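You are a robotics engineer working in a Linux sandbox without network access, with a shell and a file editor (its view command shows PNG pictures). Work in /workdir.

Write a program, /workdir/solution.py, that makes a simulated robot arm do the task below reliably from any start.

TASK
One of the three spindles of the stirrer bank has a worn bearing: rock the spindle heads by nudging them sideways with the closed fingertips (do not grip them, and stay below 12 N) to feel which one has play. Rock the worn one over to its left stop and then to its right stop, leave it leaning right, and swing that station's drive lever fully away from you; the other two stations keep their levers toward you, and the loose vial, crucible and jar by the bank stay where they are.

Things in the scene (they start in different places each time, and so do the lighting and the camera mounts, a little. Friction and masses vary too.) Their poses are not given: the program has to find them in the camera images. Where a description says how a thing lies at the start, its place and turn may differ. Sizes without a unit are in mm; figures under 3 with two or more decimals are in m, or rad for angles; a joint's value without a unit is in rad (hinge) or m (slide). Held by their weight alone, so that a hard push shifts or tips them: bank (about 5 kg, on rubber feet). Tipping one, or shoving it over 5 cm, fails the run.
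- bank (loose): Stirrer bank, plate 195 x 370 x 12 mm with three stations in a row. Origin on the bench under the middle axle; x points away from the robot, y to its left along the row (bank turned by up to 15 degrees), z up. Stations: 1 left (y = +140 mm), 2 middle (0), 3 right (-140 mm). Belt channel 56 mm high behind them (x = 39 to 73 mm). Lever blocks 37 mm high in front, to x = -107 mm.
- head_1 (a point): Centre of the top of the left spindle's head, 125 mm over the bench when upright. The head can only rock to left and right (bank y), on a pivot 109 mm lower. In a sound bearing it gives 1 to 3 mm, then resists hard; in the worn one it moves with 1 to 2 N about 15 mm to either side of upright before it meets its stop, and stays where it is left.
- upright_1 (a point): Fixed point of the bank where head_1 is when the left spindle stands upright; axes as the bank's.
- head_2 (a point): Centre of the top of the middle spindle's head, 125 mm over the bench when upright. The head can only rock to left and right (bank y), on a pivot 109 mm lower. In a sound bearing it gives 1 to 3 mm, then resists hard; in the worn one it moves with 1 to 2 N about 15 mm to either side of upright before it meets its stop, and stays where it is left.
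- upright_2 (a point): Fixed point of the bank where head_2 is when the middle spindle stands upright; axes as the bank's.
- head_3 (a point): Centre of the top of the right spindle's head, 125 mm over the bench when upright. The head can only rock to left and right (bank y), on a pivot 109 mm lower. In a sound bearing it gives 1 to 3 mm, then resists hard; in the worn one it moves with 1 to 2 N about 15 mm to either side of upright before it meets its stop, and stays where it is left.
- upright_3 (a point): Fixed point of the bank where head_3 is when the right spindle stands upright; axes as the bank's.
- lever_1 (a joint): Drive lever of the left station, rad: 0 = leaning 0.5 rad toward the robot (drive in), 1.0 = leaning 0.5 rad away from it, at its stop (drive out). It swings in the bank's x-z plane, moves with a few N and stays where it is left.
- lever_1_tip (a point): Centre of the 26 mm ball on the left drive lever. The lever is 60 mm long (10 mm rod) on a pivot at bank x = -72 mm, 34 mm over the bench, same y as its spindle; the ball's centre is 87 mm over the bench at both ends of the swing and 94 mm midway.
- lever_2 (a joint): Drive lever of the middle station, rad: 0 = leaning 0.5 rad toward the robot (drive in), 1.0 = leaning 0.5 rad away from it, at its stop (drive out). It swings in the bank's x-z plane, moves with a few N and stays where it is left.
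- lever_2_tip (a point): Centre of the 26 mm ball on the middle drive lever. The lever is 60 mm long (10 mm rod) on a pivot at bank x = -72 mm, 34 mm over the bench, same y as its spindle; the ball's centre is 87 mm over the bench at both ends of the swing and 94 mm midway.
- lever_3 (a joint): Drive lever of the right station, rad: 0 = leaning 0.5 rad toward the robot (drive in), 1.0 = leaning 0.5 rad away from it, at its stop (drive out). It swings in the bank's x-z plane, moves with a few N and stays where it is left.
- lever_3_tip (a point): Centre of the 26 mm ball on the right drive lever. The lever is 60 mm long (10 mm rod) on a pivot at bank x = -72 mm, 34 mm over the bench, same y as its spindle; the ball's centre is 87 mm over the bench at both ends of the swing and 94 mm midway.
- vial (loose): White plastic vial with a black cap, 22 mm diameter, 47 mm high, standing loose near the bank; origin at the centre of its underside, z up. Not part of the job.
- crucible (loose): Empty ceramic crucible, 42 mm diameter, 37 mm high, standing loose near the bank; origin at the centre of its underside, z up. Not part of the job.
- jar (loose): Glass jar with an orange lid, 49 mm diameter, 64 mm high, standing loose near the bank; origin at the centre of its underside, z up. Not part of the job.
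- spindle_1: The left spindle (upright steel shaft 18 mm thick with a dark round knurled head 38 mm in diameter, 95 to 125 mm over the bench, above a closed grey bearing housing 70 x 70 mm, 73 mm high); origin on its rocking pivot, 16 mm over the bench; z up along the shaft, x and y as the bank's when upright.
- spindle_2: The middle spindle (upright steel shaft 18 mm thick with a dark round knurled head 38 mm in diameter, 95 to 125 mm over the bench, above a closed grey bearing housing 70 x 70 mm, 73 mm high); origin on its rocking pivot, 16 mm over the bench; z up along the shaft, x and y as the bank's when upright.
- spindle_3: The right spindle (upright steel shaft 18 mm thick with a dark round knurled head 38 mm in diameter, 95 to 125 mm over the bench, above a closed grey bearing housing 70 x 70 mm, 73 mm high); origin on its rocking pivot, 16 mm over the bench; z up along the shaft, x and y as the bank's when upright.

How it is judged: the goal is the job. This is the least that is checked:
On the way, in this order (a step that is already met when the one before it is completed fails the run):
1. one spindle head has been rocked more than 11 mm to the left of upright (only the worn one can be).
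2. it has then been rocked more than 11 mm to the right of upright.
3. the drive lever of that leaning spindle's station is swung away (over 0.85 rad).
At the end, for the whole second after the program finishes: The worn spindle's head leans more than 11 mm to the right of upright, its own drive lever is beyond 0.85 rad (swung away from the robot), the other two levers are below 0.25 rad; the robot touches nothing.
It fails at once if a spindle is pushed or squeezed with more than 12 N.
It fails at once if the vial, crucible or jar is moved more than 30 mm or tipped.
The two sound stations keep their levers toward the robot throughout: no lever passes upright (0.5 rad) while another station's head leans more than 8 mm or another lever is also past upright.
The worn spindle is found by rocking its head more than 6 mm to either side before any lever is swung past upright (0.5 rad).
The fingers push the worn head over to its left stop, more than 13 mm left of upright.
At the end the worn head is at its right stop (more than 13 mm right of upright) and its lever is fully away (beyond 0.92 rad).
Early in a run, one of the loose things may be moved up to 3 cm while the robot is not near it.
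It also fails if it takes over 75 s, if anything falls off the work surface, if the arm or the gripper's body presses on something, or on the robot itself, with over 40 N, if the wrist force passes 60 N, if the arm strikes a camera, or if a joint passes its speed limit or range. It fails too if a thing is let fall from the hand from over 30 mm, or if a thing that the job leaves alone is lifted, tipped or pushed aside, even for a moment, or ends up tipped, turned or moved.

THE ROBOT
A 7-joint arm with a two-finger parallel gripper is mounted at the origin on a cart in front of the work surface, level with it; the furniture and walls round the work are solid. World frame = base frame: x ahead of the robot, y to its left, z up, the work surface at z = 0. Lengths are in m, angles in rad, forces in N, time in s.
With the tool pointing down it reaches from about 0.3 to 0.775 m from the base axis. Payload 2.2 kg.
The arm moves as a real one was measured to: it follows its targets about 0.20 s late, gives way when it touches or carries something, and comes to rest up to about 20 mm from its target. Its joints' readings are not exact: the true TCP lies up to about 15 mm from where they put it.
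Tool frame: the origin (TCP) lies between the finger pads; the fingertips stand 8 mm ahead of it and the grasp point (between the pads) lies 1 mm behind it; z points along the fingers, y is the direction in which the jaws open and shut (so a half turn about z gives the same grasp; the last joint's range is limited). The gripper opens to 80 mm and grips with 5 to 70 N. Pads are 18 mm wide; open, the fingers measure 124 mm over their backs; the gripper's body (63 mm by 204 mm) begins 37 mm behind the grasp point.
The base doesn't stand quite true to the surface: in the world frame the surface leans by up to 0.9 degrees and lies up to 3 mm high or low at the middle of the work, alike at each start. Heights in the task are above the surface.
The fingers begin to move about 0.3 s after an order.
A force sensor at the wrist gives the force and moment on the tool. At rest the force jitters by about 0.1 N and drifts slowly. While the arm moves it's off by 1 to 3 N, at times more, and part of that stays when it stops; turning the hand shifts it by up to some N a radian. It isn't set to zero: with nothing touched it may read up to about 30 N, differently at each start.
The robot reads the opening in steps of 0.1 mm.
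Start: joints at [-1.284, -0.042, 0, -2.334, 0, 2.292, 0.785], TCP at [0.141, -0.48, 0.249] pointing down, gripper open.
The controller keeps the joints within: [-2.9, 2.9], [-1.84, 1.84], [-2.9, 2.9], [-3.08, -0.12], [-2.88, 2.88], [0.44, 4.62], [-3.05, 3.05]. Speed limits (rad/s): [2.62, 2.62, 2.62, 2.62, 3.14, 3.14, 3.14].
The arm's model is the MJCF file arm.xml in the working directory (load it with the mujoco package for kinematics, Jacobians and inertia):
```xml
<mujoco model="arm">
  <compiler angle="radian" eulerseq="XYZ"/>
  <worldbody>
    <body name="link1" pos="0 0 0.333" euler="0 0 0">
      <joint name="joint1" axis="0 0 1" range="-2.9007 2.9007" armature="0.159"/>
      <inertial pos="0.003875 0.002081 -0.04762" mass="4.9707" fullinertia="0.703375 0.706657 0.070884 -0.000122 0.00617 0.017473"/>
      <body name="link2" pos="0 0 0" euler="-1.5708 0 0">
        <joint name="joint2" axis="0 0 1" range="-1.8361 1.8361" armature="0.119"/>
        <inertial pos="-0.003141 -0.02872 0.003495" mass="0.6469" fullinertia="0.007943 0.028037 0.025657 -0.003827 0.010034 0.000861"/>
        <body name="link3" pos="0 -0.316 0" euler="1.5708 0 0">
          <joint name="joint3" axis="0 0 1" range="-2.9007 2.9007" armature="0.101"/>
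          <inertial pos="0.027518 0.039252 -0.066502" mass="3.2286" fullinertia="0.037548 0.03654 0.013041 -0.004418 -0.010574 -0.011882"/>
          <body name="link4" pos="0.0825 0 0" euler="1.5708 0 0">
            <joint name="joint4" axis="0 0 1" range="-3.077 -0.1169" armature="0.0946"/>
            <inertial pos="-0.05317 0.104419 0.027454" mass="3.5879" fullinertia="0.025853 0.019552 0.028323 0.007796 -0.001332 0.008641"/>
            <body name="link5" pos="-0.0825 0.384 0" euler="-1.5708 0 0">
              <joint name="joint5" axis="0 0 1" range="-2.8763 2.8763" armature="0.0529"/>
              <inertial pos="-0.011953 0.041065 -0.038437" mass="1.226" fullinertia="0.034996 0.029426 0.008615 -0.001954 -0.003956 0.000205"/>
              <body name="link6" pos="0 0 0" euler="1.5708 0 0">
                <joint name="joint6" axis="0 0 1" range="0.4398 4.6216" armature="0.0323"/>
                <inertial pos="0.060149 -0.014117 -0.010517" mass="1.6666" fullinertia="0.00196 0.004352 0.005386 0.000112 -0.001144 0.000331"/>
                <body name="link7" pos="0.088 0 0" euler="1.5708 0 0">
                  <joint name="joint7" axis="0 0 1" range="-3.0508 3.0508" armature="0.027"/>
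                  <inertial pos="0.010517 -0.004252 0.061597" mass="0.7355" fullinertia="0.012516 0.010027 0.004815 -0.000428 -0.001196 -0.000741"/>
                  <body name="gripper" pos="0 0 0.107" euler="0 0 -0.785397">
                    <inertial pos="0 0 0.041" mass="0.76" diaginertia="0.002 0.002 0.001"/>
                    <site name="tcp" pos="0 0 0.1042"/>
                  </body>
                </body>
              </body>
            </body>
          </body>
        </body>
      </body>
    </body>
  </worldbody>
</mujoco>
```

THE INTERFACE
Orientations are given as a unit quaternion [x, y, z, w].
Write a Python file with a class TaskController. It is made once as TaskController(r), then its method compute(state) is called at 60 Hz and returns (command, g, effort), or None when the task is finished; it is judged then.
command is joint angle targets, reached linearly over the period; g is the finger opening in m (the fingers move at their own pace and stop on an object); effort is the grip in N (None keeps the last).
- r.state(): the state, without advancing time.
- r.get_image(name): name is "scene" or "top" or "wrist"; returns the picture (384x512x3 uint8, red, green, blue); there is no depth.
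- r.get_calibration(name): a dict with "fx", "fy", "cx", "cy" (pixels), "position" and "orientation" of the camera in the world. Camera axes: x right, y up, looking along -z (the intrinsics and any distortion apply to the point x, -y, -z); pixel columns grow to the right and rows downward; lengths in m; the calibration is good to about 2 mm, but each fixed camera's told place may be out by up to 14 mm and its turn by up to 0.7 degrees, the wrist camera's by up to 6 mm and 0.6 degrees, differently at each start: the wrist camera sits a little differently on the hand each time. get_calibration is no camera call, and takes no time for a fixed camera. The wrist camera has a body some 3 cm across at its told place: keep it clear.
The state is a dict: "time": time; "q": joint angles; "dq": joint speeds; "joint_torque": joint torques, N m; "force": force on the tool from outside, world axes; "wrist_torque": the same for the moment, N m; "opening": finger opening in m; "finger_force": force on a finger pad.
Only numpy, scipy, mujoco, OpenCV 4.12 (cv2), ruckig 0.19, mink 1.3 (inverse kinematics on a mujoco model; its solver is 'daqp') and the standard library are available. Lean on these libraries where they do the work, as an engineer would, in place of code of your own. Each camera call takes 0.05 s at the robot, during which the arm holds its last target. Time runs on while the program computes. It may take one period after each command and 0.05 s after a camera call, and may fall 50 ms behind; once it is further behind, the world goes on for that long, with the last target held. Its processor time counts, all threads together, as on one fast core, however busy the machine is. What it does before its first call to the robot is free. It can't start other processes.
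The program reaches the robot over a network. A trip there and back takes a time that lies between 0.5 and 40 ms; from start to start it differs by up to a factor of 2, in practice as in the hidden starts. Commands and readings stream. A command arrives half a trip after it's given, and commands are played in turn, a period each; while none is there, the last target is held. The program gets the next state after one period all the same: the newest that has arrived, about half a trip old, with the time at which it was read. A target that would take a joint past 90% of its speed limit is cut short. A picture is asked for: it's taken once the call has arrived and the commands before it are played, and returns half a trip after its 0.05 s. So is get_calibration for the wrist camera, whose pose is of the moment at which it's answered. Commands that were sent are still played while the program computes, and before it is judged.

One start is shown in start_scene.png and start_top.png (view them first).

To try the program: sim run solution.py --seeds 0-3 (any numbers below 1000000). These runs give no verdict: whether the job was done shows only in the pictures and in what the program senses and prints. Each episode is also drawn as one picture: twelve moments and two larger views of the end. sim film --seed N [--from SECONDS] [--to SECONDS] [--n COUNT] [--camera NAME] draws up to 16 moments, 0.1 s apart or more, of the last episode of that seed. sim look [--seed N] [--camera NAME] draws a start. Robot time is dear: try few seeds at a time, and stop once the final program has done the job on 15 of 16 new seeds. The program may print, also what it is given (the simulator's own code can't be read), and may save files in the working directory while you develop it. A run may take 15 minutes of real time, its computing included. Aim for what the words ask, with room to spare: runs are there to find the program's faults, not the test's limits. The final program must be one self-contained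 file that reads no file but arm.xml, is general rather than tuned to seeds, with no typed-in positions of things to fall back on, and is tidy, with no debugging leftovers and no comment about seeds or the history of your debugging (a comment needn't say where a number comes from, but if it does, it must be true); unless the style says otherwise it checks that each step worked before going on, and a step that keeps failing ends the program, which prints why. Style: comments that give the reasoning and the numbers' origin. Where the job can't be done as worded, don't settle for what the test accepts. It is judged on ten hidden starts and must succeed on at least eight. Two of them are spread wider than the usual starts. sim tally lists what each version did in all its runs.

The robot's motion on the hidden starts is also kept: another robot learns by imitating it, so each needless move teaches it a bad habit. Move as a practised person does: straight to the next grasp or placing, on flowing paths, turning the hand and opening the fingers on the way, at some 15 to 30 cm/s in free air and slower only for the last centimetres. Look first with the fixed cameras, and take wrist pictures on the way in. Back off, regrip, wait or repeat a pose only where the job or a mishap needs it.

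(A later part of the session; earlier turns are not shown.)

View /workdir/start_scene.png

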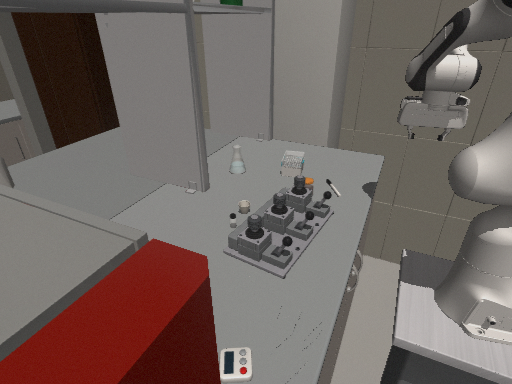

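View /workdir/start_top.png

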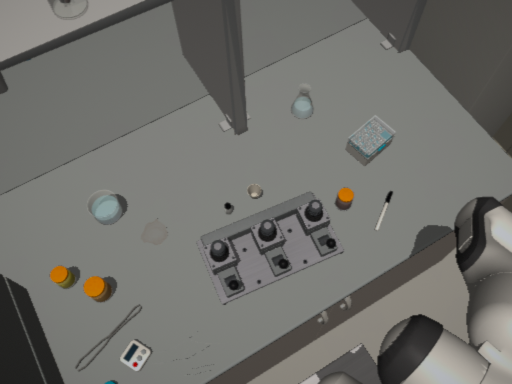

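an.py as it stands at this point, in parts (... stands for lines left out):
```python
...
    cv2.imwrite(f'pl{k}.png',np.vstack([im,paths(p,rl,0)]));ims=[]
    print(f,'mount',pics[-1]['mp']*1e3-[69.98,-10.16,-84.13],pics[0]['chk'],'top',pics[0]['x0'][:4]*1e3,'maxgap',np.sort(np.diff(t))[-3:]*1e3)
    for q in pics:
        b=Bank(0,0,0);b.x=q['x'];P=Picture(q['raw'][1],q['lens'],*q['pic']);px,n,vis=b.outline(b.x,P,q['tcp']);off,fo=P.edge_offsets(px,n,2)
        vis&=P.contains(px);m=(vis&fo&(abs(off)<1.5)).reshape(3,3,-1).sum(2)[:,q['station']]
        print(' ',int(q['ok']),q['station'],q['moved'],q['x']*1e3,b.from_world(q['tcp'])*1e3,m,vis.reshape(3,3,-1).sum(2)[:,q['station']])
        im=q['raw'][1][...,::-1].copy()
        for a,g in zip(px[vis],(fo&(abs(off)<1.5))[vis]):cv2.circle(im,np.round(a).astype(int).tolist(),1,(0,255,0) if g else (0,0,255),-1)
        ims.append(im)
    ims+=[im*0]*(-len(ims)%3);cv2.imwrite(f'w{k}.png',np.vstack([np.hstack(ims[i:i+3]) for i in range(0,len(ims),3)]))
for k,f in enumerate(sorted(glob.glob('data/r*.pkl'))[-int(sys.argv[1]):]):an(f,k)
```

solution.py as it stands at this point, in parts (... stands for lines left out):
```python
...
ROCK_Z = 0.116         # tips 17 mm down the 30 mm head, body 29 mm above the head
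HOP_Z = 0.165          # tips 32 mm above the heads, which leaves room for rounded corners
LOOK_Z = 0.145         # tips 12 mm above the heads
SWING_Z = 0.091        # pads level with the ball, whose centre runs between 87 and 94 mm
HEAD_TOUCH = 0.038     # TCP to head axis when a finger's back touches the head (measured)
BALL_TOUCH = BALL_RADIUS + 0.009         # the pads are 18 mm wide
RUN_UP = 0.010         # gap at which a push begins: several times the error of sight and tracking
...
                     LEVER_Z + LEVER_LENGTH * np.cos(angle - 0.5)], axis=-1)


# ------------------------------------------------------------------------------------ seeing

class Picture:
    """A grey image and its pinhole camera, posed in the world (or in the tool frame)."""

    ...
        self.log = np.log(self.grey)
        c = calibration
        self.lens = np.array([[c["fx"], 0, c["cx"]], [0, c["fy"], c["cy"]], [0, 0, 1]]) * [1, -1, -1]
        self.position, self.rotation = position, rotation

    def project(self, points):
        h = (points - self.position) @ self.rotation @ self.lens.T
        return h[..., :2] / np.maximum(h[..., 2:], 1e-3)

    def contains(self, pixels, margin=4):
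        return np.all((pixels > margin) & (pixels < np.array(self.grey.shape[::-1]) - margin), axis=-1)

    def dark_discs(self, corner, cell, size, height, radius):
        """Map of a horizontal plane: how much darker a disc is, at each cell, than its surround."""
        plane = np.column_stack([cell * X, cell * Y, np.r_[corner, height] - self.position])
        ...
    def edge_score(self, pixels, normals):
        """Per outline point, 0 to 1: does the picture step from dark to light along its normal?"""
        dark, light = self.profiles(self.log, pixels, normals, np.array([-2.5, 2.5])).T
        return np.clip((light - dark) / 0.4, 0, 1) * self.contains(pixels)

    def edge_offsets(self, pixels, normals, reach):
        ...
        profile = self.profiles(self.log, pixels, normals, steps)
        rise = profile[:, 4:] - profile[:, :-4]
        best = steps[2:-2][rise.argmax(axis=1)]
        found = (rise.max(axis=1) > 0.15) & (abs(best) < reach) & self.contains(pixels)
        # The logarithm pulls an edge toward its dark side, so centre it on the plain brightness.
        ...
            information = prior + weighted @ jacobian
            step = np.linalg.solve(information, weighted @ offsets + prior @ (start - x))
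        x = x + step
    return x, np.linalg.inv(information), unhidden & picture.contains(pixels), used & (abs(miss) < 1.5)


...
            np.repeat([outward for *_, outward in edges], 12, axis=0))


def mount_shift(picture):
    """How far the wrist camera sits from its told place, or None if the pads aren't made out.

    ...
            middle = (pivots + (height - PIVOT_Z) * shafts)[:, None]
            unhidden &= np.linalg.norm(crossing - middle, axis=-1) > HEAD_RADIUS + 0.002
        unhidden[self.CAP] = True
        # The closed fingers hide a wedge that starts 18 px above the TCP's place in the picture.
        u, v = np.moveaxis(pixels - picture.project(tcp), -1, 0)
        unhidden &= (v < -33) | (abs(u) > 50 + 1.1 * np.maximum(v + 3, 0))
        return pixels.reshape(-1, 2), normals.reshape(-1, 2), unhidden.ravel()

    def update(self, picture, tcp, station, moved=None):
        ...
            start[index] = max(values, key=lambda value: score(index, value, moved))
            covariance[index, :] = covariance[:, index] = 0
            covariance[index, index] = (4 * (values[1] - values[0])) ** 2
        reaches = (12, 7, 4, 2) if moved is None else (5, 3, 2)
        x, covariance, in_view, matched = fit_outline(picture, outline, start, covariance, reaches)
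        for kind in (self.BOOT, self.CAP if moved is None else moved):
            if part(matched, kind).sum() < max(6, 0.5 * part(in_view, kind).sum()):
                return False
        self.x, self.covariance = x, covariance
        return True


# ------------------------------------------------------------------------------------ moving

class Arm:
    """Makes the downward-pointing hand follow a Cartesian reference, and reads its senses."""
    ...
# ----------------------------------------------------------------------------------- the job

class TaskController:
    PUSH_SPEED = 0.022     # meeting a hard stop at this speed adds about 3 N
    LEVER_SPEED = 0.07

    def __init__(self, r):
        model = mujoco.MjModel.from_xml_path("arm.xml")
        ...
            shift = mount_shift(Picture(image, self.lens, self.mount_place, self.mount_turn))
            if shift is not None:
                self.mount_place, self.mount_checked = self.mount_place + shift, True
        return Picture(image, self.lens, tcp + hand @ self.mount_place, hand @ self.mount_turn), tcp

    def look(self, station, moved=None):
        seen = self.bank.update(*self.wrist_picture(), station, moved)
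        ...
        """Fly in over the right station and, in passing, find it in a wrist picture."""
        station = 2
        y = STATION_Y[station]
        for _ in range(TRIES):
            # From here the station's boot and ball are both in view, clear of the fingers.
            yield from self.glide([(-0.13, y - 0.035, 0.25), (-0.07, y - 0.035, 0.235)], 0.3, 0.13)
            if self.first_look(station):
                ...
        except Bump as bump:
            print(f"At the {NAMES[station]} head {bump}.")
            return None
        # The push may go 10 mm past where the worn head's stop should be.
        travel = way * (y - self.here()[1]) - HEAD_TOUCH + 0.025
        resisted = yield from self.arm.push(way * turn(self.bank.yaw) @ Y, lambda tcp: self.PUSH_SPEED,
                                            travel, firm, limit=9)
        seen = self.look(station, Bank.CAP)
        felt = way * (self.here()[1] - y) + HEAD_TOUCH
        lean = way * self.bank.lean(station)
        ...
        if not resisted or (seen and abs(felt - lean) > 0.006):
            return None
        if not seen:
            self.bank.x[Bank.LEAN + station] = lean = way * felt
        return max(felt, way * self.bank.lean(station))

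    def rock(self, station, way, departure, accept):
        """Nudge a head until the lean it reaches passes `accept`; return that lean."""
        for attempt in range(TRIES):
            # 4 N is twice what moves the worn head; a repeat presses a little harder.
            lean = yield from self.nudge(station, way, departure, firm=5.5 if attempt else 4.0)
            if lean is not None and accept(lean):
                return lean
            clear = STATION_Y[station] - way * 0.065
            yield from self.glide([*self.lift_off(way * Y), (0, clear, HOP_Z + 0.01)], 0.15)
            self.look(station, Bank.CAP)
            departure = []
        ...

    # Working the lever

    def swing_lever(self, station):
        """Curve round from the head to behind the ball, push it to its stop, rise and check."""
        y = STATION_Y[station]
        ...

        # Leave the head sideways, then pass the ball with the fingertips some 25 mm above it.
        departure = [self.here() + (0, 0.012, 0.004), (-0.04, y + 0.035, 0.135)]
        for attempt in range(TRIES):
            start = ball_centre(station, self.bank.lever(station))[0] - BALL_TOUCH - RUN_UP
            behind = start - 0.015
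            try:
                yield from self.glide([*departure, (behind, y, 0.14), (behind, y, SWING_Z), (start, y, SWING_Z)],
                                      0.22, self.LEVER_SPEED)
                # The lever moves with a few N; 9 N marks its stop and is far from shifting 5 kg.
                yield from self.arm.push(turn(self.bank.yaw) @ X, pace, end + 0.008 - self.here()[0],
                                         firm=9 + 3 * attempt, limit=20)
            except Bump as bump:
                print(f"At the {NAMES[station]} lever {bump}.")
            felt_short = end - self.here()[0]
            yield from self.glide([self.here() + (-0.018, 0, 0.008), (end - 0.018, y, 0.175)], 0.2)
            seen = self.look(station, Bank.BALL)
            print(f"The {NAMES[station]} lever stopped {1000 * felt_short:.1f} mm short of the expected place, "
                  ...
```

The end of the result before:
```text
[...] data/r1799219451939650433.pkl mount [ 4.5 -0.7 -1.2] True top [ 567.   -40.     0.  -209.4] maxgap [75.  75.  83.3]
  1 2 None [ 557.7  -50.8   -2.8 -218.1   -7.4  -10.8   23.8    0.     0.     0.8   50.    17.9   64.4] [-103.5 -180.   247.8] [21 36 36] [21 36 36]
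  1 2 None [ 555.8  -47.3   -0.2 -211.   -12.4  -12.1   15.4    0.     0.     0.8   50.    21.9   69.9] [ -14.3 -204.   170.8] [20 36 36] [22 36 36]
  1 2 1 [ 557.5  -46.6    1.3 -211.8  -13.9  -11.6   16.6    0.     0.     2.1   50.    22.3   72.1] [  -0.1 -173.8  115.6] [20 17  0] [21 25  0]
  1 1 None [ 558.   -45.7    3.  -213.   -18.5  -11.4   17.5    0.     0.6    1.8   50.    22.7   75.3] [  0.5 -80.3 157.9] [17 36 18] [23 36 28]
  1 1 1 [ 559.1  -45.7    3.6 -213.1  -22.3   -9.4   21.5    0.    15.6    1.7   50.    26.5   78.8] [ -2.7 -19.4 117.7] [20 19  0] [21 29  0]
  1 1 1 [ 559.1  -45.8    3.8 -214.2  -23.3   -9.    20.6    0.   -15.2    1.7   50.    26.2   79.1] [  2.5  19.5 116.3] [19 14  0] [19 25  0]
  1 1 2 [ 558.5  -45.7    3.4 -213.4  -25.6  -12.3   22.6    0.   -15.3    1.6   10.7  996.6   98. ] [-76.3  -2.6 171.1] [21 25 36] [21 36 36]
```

View /workdir/w0.png

View /workdir/w1.png

View /workdir/pl2.png

View /workdir/pics/film_13_2.png

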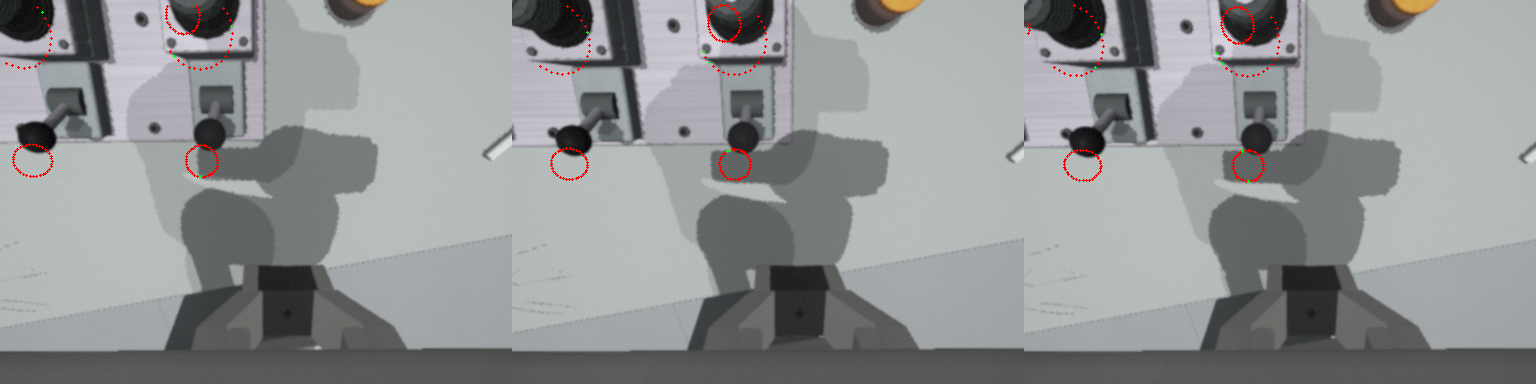

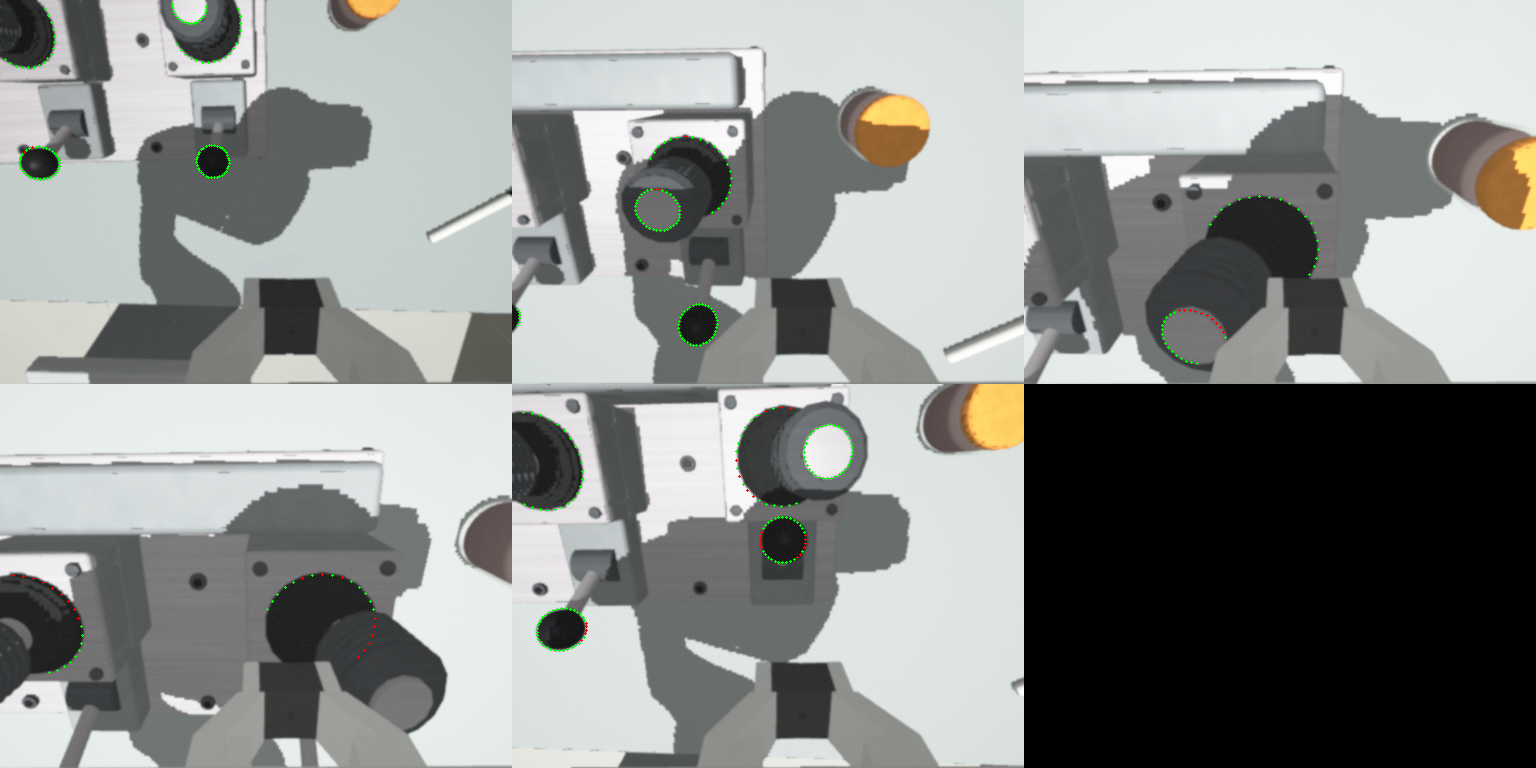

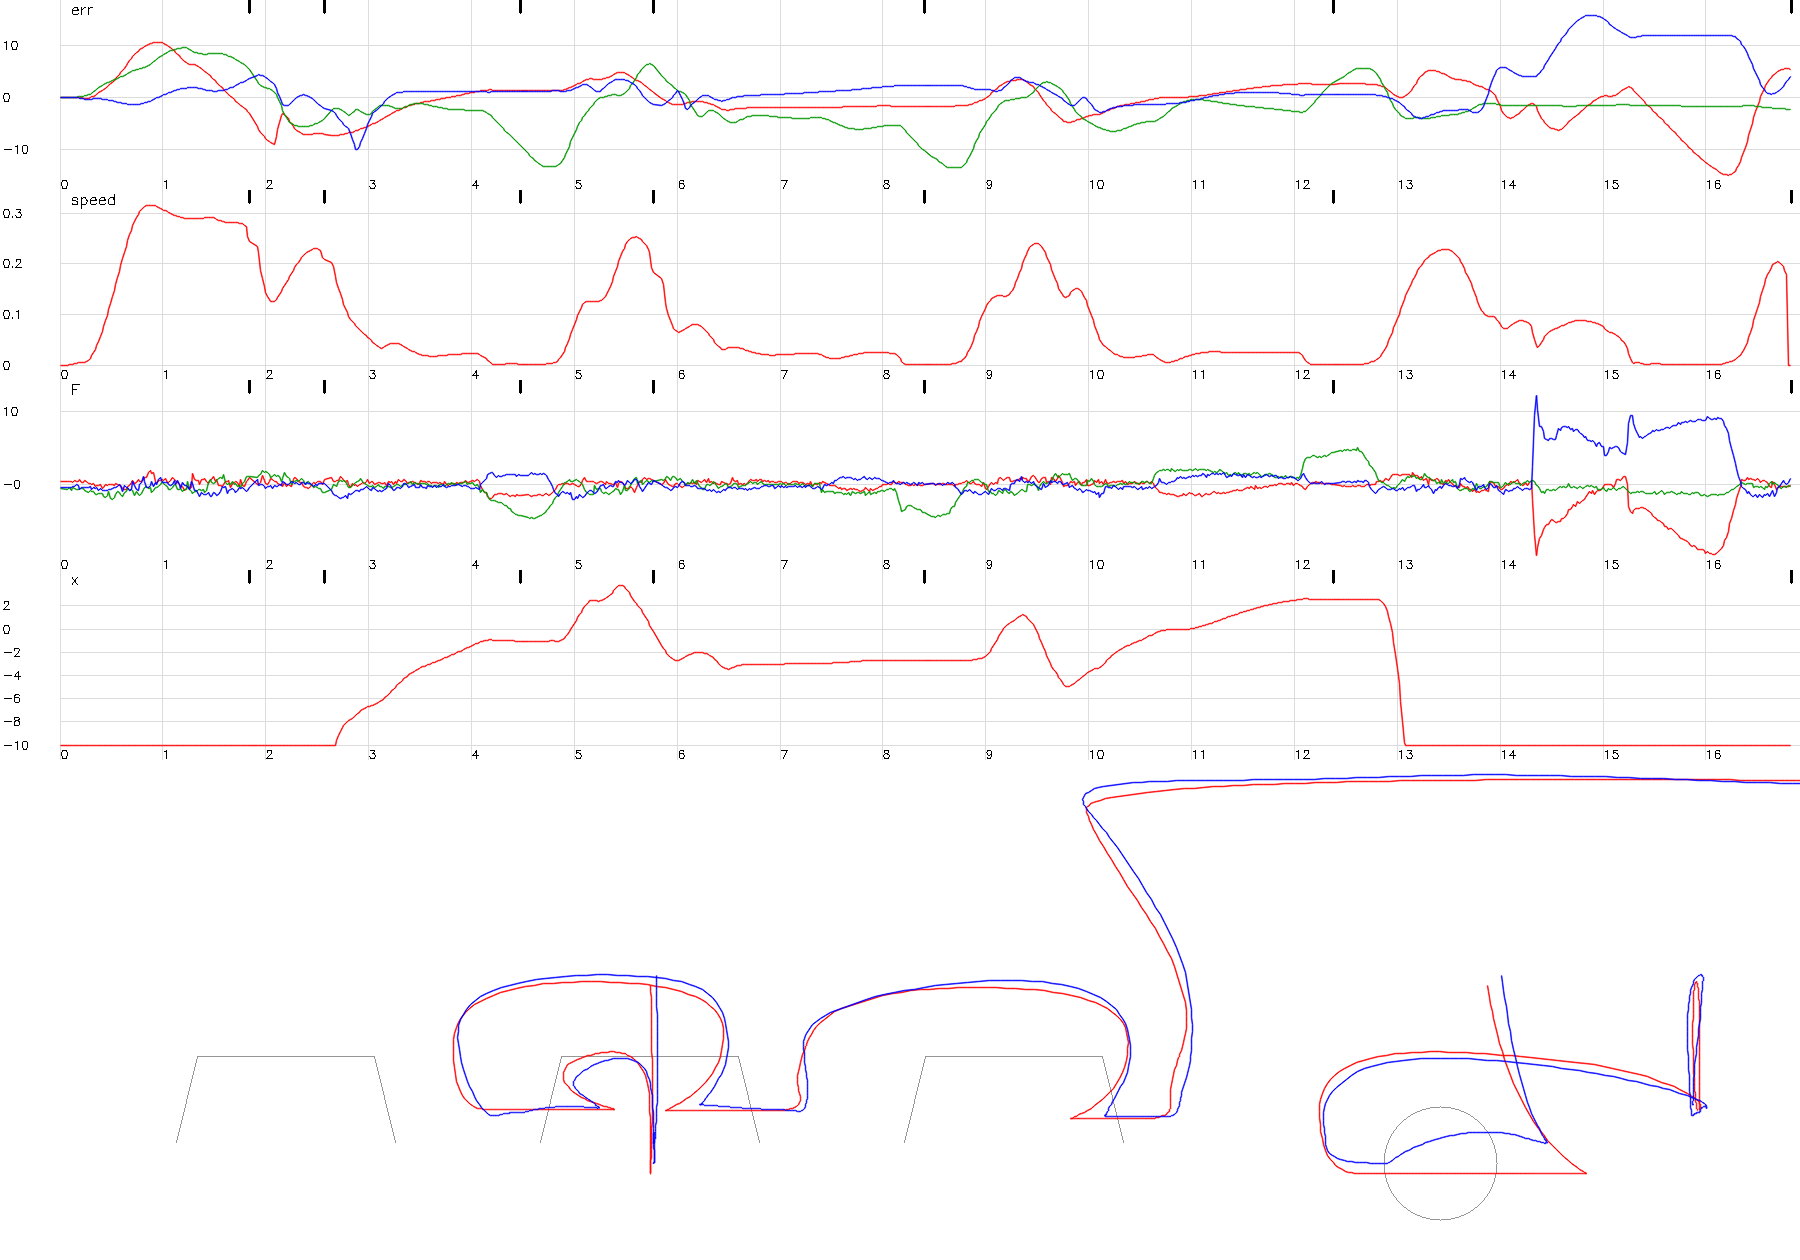

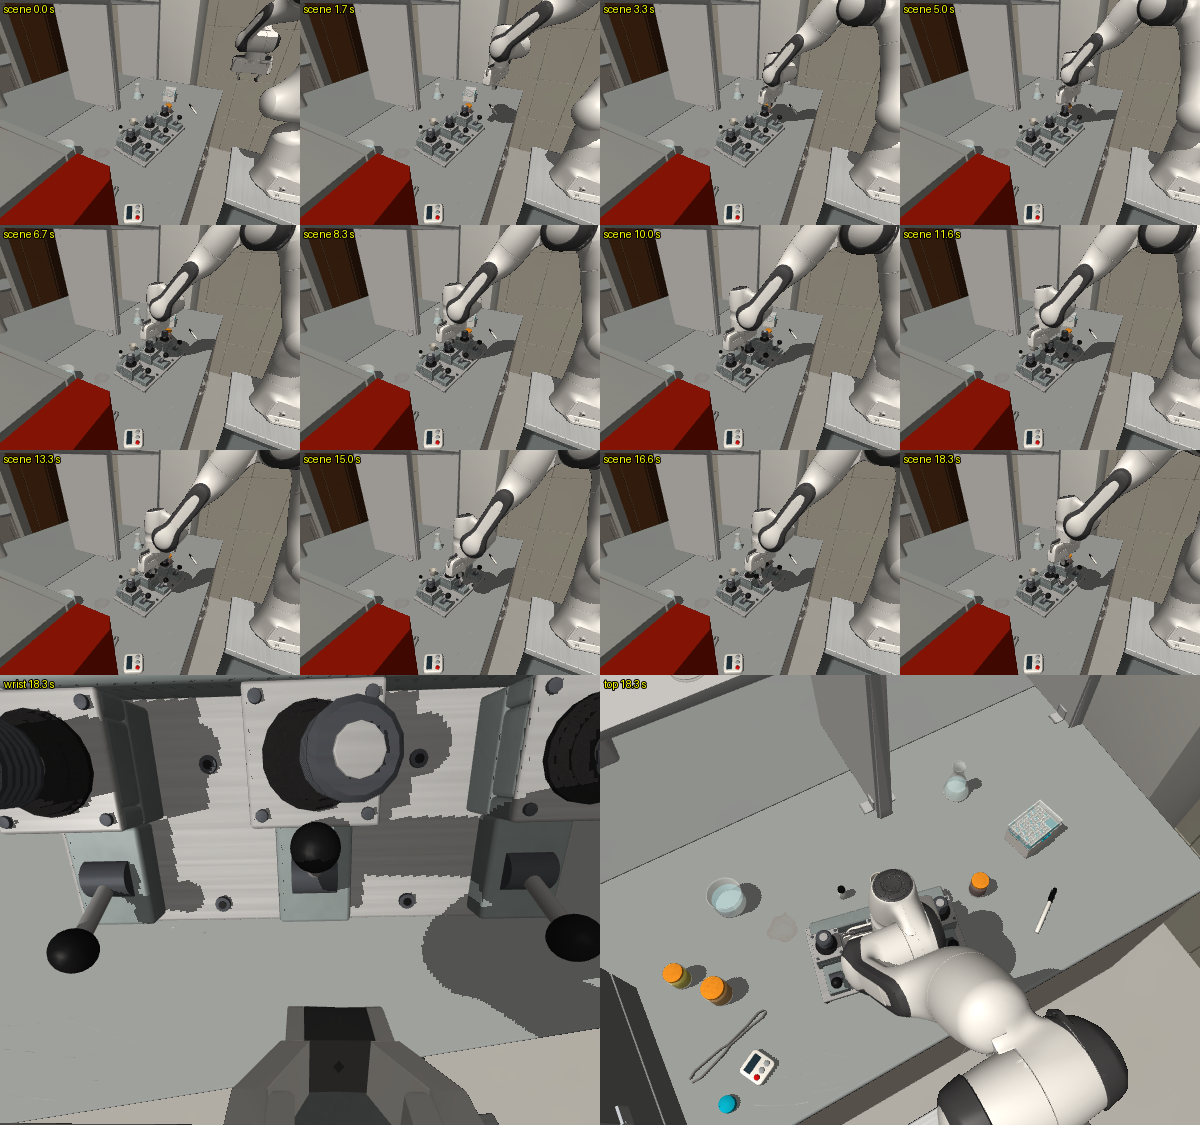

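```bash
cd /workdir; python - <<'E'
s=open('solution.py').read()
def rep(a,b):
    global s
    assert s.count(a)==1,a
    s=s.replace(a,b)
def between(a,b,new):
    global s
    i=s.index(a);j=s.index(b,i);s=s[:i]+new+s[j:]
rep("HEAD_TOUCH = 0.038 ","HEAD_TOUCH = 0.035 ")
rep("SWING_Z = 0.091        # pads level with the ball, whose centre runs between 87 and 94 mm","SWING_Z = 0.079        # the ball's centre, at 87 mm, meets the top of the pads and rolls down them")
rep('''        self.position, self.rotation = position, rotation
''','''        self.position, self.rotation = position, rotation
        self.clear = np.pad(np.ones(np.subtract(grey.shape, 8), np.uint8), 4)      # all but a border
''')
between("    def contains(","    def dark_discs",'''    def hide(self, polygon):
        """Leave out what lies behind this polygon in space, or within 4 px of it."""
        corners = [np.round(self.project(polygon)).astype(np.int32)]
        cv2.fillPoly(self.clear, corners, 0)
        cv2.polylines(self.clear, corners, True, 0, thickness=9)

    def shows(self, pixels):
        u, v = np.clip(pixels, 0, np.subtract(self.clear.shape[::-1], 1)).astype(int).T
        return self.clear[v, u] > 0

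''')
s=s.replace(".contains(",".shows(")
between("        # The closed fingers hide a wedge","        return pixels.reshape","")
rep('''def mount_shift(''','''def hand_silhouette():
    """The closed fingers and the edge of the gripper's body, traced in wrist pictures; tool frame."""
    half = np.array([(8, 15, 8), (10, 15, -9), (10, 26, -28), (28, 20, -50), (28, 80, -50), (28, 80, -65)])
    return np.vstack([half, half[::-1] * [1, -1, 1]]) / 1000


def mount_shift(''')
rep('''        return Picture(image, self.lens, tcp + hand @ self.mount_place, hand @ self.mount_turn), tcp
''','''        picture = Picture(image, self.lens, tcp + hand @ self.mount_place, hand @ self.mount_turn)
        picture.hide(tcp + hand_silhouette() @ hand.T)
        return picture, tcp
''')
between("        reaches = (12, 7, 4, 2)","        self.x, self.covariance = x, covariance",'''        reaches = (12, 7, 4, 3) if moved is None else (7, 4, 3)
        x, covariance, in_view, matched = fit_outline(picture, outline, start, covariance, reaches)
        boot, cap, ball = clear = [part(matched, kind).sum() >= max(6, 0.5 * part(in_view, kind).sum())
                                   for kind in range(3)]
        if not (boot and (cap or ball if moved is None else clear[moved])):
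            return False
''')
rep("used & (abs(miss) < 1.5)","used & (abs(miss) < 2)")
between("    def push(","\n\n# -----------------------------------------------------------------------------------",'''    def push(self, direction, pace, firm, limit, stop_zone, rise=lambda travel: 0.0):
        """Push until something resists with `firm` and holds the hand still; False if nothing does.

        pace and rise give speed and height against the travel so far. The stop is expected
        between the two travels of `stop_zone`. The arm is a spring of about 0.55 N/mm, so at
        30 mm/s the force grows by under 2 N before a halt takes effect. `limit`, on the whole
        force, is the backstop.
        """
        zero, start, resisted = self.free_force(), self.point, False
        speed, advance = max(self.velocity @ direction, 0), 0.0
        while advance < stop_zone[1] + 0.06:         # by then the spring alone is far over `limit`
            force, travel = self.force() - zero, (self.tcp - start) @ direction
            resistance = -force @ direction
            held = resistance > firm and self.speed_along(direction) < 0.006 and travel > stop_zone[0]
            resisted = held or np.linalg.norm(force) > limit
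            if resisted or travel > stop_zone[1]:
                break
            wanted = pace(travel) * np.interp(resistance, [0.7 * firm, firm], [1, 0.6])
            speed += np.clip(wanted - speed, -0.3 * DT, 0.3 * DT)
            advance += speed * DT
            yield self.step(start + advance * direction + rise(advance) * Z, touching=True)
        self.velocity = np.zeros(3)
        return resisted
''')
rep('''    PUSH_SPEED = 0.022     # meeting a hard stop at this speed adds about 3 N
    LEVER_SPEED = 0.07
''','''    PUSH_SPEED = 0.03      # meeting a hard stop at this speed adds about 3 N
    SWING_SPEED = 0.08     # for the middle of the lever's swing
''')
between("        for _ in range(TRIES):\n            # From here","                return\n",'''        for attempt in range(TRIES):
            # The hand trails by about 45 mm, so the picture is taken 60 mm short of the head. From
            # there boot and ball are both in view even if the survey is 50 mm out.
            z = 0.24 + 0.04 * attempt
            yield from self.glide([(-0.08, y - 0.06, z + 0.015), (-0.015, y - 0.055, z)], 0.3, 0.12)
            if self.first_look(station):
''')
between("        # The push may go 10 mm","        seen = self.look(station, Bank.CAP)",'''        # The push may go on until the head would lean 25 mm, 10 mm past the worn one's stop.
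        farthest = way * (y - start) - HEAD_TOUCH + 0.025
        resisted = yield from self.arm.push(way * turn(self.bank.yaw) @ Y, lambda travel: self.PUSH_SPEED,
                                            firm, limit=9, stop_zone=(-np.inf, farthest))
''')
rep("lean = way * felt","way * felt")
between("    def swing_lever","            felt_short =",'''    def push_ball(self, station, departure, firm):
        """Come down behind the lever's ball and push it to its stop."""
        y = STATION_Y[station]
        angles = np.linspace(min(self.bank.lever(station), 0.9), 1.0, 20)
        balls = ball_centre(np.full(20, station), angles)
        start = balls[0, 0] - BALL_TOUCH - RUN_UP
        travels = balls[:, 0] - BALL_TOUCH - start
        # The ball turns with its lever, and the pads grip too well to slide on it. The hand rises
        # with the ball's near side, 13 mm in all, so that the ball simply rolls on the pads.
        heights = SWING_Z + balls[:, 2] - ball_centre(station, 0.0)[2] + BALL_RADIUS * angles

        def pace(travel):
            """Slow to meet the ball and again to meet the stop."""
            return np.interp(min(travel - travels[0] + 0.003, travels[-1] - 0.012 - travel), [0, 0.008],
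                             [self.PUSH_SPEED, self.SWING_SPEED])

        behind = start - 0.012
        yield from self.glide([*departure, (behind, y, 0.14), (behind, y, heights[0]), (start, y, heights[0])],
                              0.22, self.PUSH_SPEED)
        yield from self.arm.push(turn(self.bank.yaw) @ X, pace, firm, limit=20,
                                 stop_zone=(travels[-1] - 0.01, travels[-1] + 0.012),
                                 rise=lambda travel: np.interp(travel, travels, heights - heights[0]))

    def swing_lever(self, station):
        """Curve round from the head to the lever, push it to its stop, rise clear and check."""
        y = STATION_Y[station]
        end = ball_centre(station, 1.0)[0] - BALL_TOUCH
        # Leave the head sideways, then pass the ball with the fingertips some 25 mm above it.
        departure = [self.here() + (0, 0.012, 0.004), (-0.04, y + 0.035, 0.135)]
        for attempt in range(TRIES):
            try:
                # The lever moves with a few N; 7 N marks its stop and is far from shifting 5 kg.
                yield from self.push_ball(station, departure, firm=7 + 3 * attempt)
            except Bump as bump:
                print(f"At the {NAMES[station]} lever {bump}.")
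''')
rep("self.here() + (-0.018, 0, 0.008), (end - 0.018, y, 0.175)]","self.here() + (-0.018, 0, 0.006), (end - 0.012, y, 0.19)]")
open('solution.py','w').write(s)
E
sed -i 's/P.contains/P.shows/; s/px,n,vis=b.outline/hand=P.rotation@q["mt"].T;P.hide(q["tcp"]+hand_silhouette()@hand.T);px,n,vis=b.outline/; s/edge_offsets(px,n,2)/edge_offsets(px,n,3)/; s/<1.5/<2/g; s/        for a,g in zip/        im[P.clear==0,0]=200\n        for a,g in zip/' an.py
cat > replay.py <<'E'
import sys,pickle,glob,time
from solution import *
np.set_printoptions(precision=1,suppress=True,linewidth=190)
for f in sorted(glob.glob('data/r*.pkl'))[-int(sys.argv[1]):]:
    log,pics=pickle.load(open(f,'rb'));print(f)
    for q in pics:
        P=Picture(q['raw'][1],q['lens'],*q['pic']);hand=P.rotation@q["mt"].T;P.hide(q["tcp"]+hand_silhouette()@hand.T);t=time.process_time()
        if q['first']:b=Bank(*search_bank(P,q['x0'][:2],.066,q['x0'][3]+np.radians([-3,0,3]),[2])[1:])
        ok=b.update(P,q['tcp'],q['station'],q['moved']);print(' ',int(ok),q['station'],q['moved'],b.x*1e3,round(time.process_time()-t,3))
E
python replay.py 3; python an.py 2 >/dev/null; python t_mot.py
```

View /workdir/w1.png

```text
data/r1799219415706706428.pkl
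  1 2 None [ 604.8    6.3   -0.8 -197.9    1.5    5.6    6.3    0.     0.     0.    50.    48.7   48.4] 0.044
  1 2 None [ 604.3    6.3   -0.4 -197.5    0.3    0.4    6.6    0.     0.     0.    50.    46.7   51.3] 0.037
  1 2 None [ 604.2    6.2   -0.3 -197.5    0.4   -0.2    6.6    0.     0.     0.    50.    47.5   51.3] 0.034
data/r1799219437509467157.pkl
  1 2 None [580.9  -2.2   1.4  48.1 -11.3   1.4   5.5   0.    0.    0.4  50.   40.5  -6.9] 0.036
  1 2 None [580.4  -2.5   3.2  45.7 -13.7  -2.6   7.8   0.    0.    0.2  50.   42.5  -5.9] 0.028
  1 2 1 [583.1  -1.8   4.9  42.7 -15.6  -2.   11.2   0.    0.   15.5  50.   43.5  -3.3] 0.082
  1 2 1 [583.9  -2.    4.7  41.6 -18.7  -0.4  12.4   0.    0.  -14.9  50.   45.3  -0.6] 0.069
  1 2 2 [582.9  -1.7   2.4  40.2 -12.4  -6.3  13.9   0.    0.  -15.3  50.   39.  995.1] 0.066
data/r1799219451939650433.pkl
  1 2 None [ 557.9  -51.    -2.7 -218.5   -6.    -9.8   23.5    0.     0.     0.9   50.    12.2   66.9] 0.03
  1 2 None [ 555.9  -47.5   -0.  -211.6  -12.   -12.    15.2    0.     0.     0.8   50.    15.7   72.2] 0.021
  1 2 1 [ 557.9  -46.7    1.9 -212.5  -13.3  -10.8   16.5    0.     0.     2.1   50.    16.    74.9] 0.059
  1 1 None [ 558.1  -45.6    3.  -213.2  -19.2  -11.7   17.     0.     0.5    1.7   50.    18.    78.2] 0.021
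  1 1 1 [ 559.1  -45.7    3.4 -213.   -23.1   -9.1   21.     0.    15.6    1.6   50.    21.8   82. ] 0.059
  1 1 1 [ 559.1  -45.8    3.8 -213.8  -23.8   -8.5   20.5    0.   -15.3    1.6   50.    21.8   82.3] 0.06
  1 1 2 [ 558.4  -45.6    3.4 -213.5  -25.5  -12.4   22.3    0.   -15.3    1.5   15.1  997.8  100.5] 0.06
The right head, pushed left: felt at -0.4 mm, seen at 2.0 mm.
The middle head, pushed left: felt at -0.9 mm, seen at 2.0 mm.
The left head, pushed left: felt at 12.1 mm, seen at 15.0 mm.
The left head, pushed right: felt at 11.7 mm, seen at 15.0 mm.
The left lever stopped -1.0 mm short of the expected place, seen at 1.00 rad.
Done: the left spindle is worn. It leans 15.0 mm to the right and its lever is at 1.00 rad.
The right head, pushed left: felt at 12.2 mm, seen at 15.0 mm.
The right head, pushed right: felt at 11.4 mm, seen at 15.0 mm.
The right lever stopped -1.1 mm short of the expected place, seen at 1.00 rad.
Done: the right spindle is worn. It leans 15.0 mm to the right and its lever is at 1.00 rad.
```

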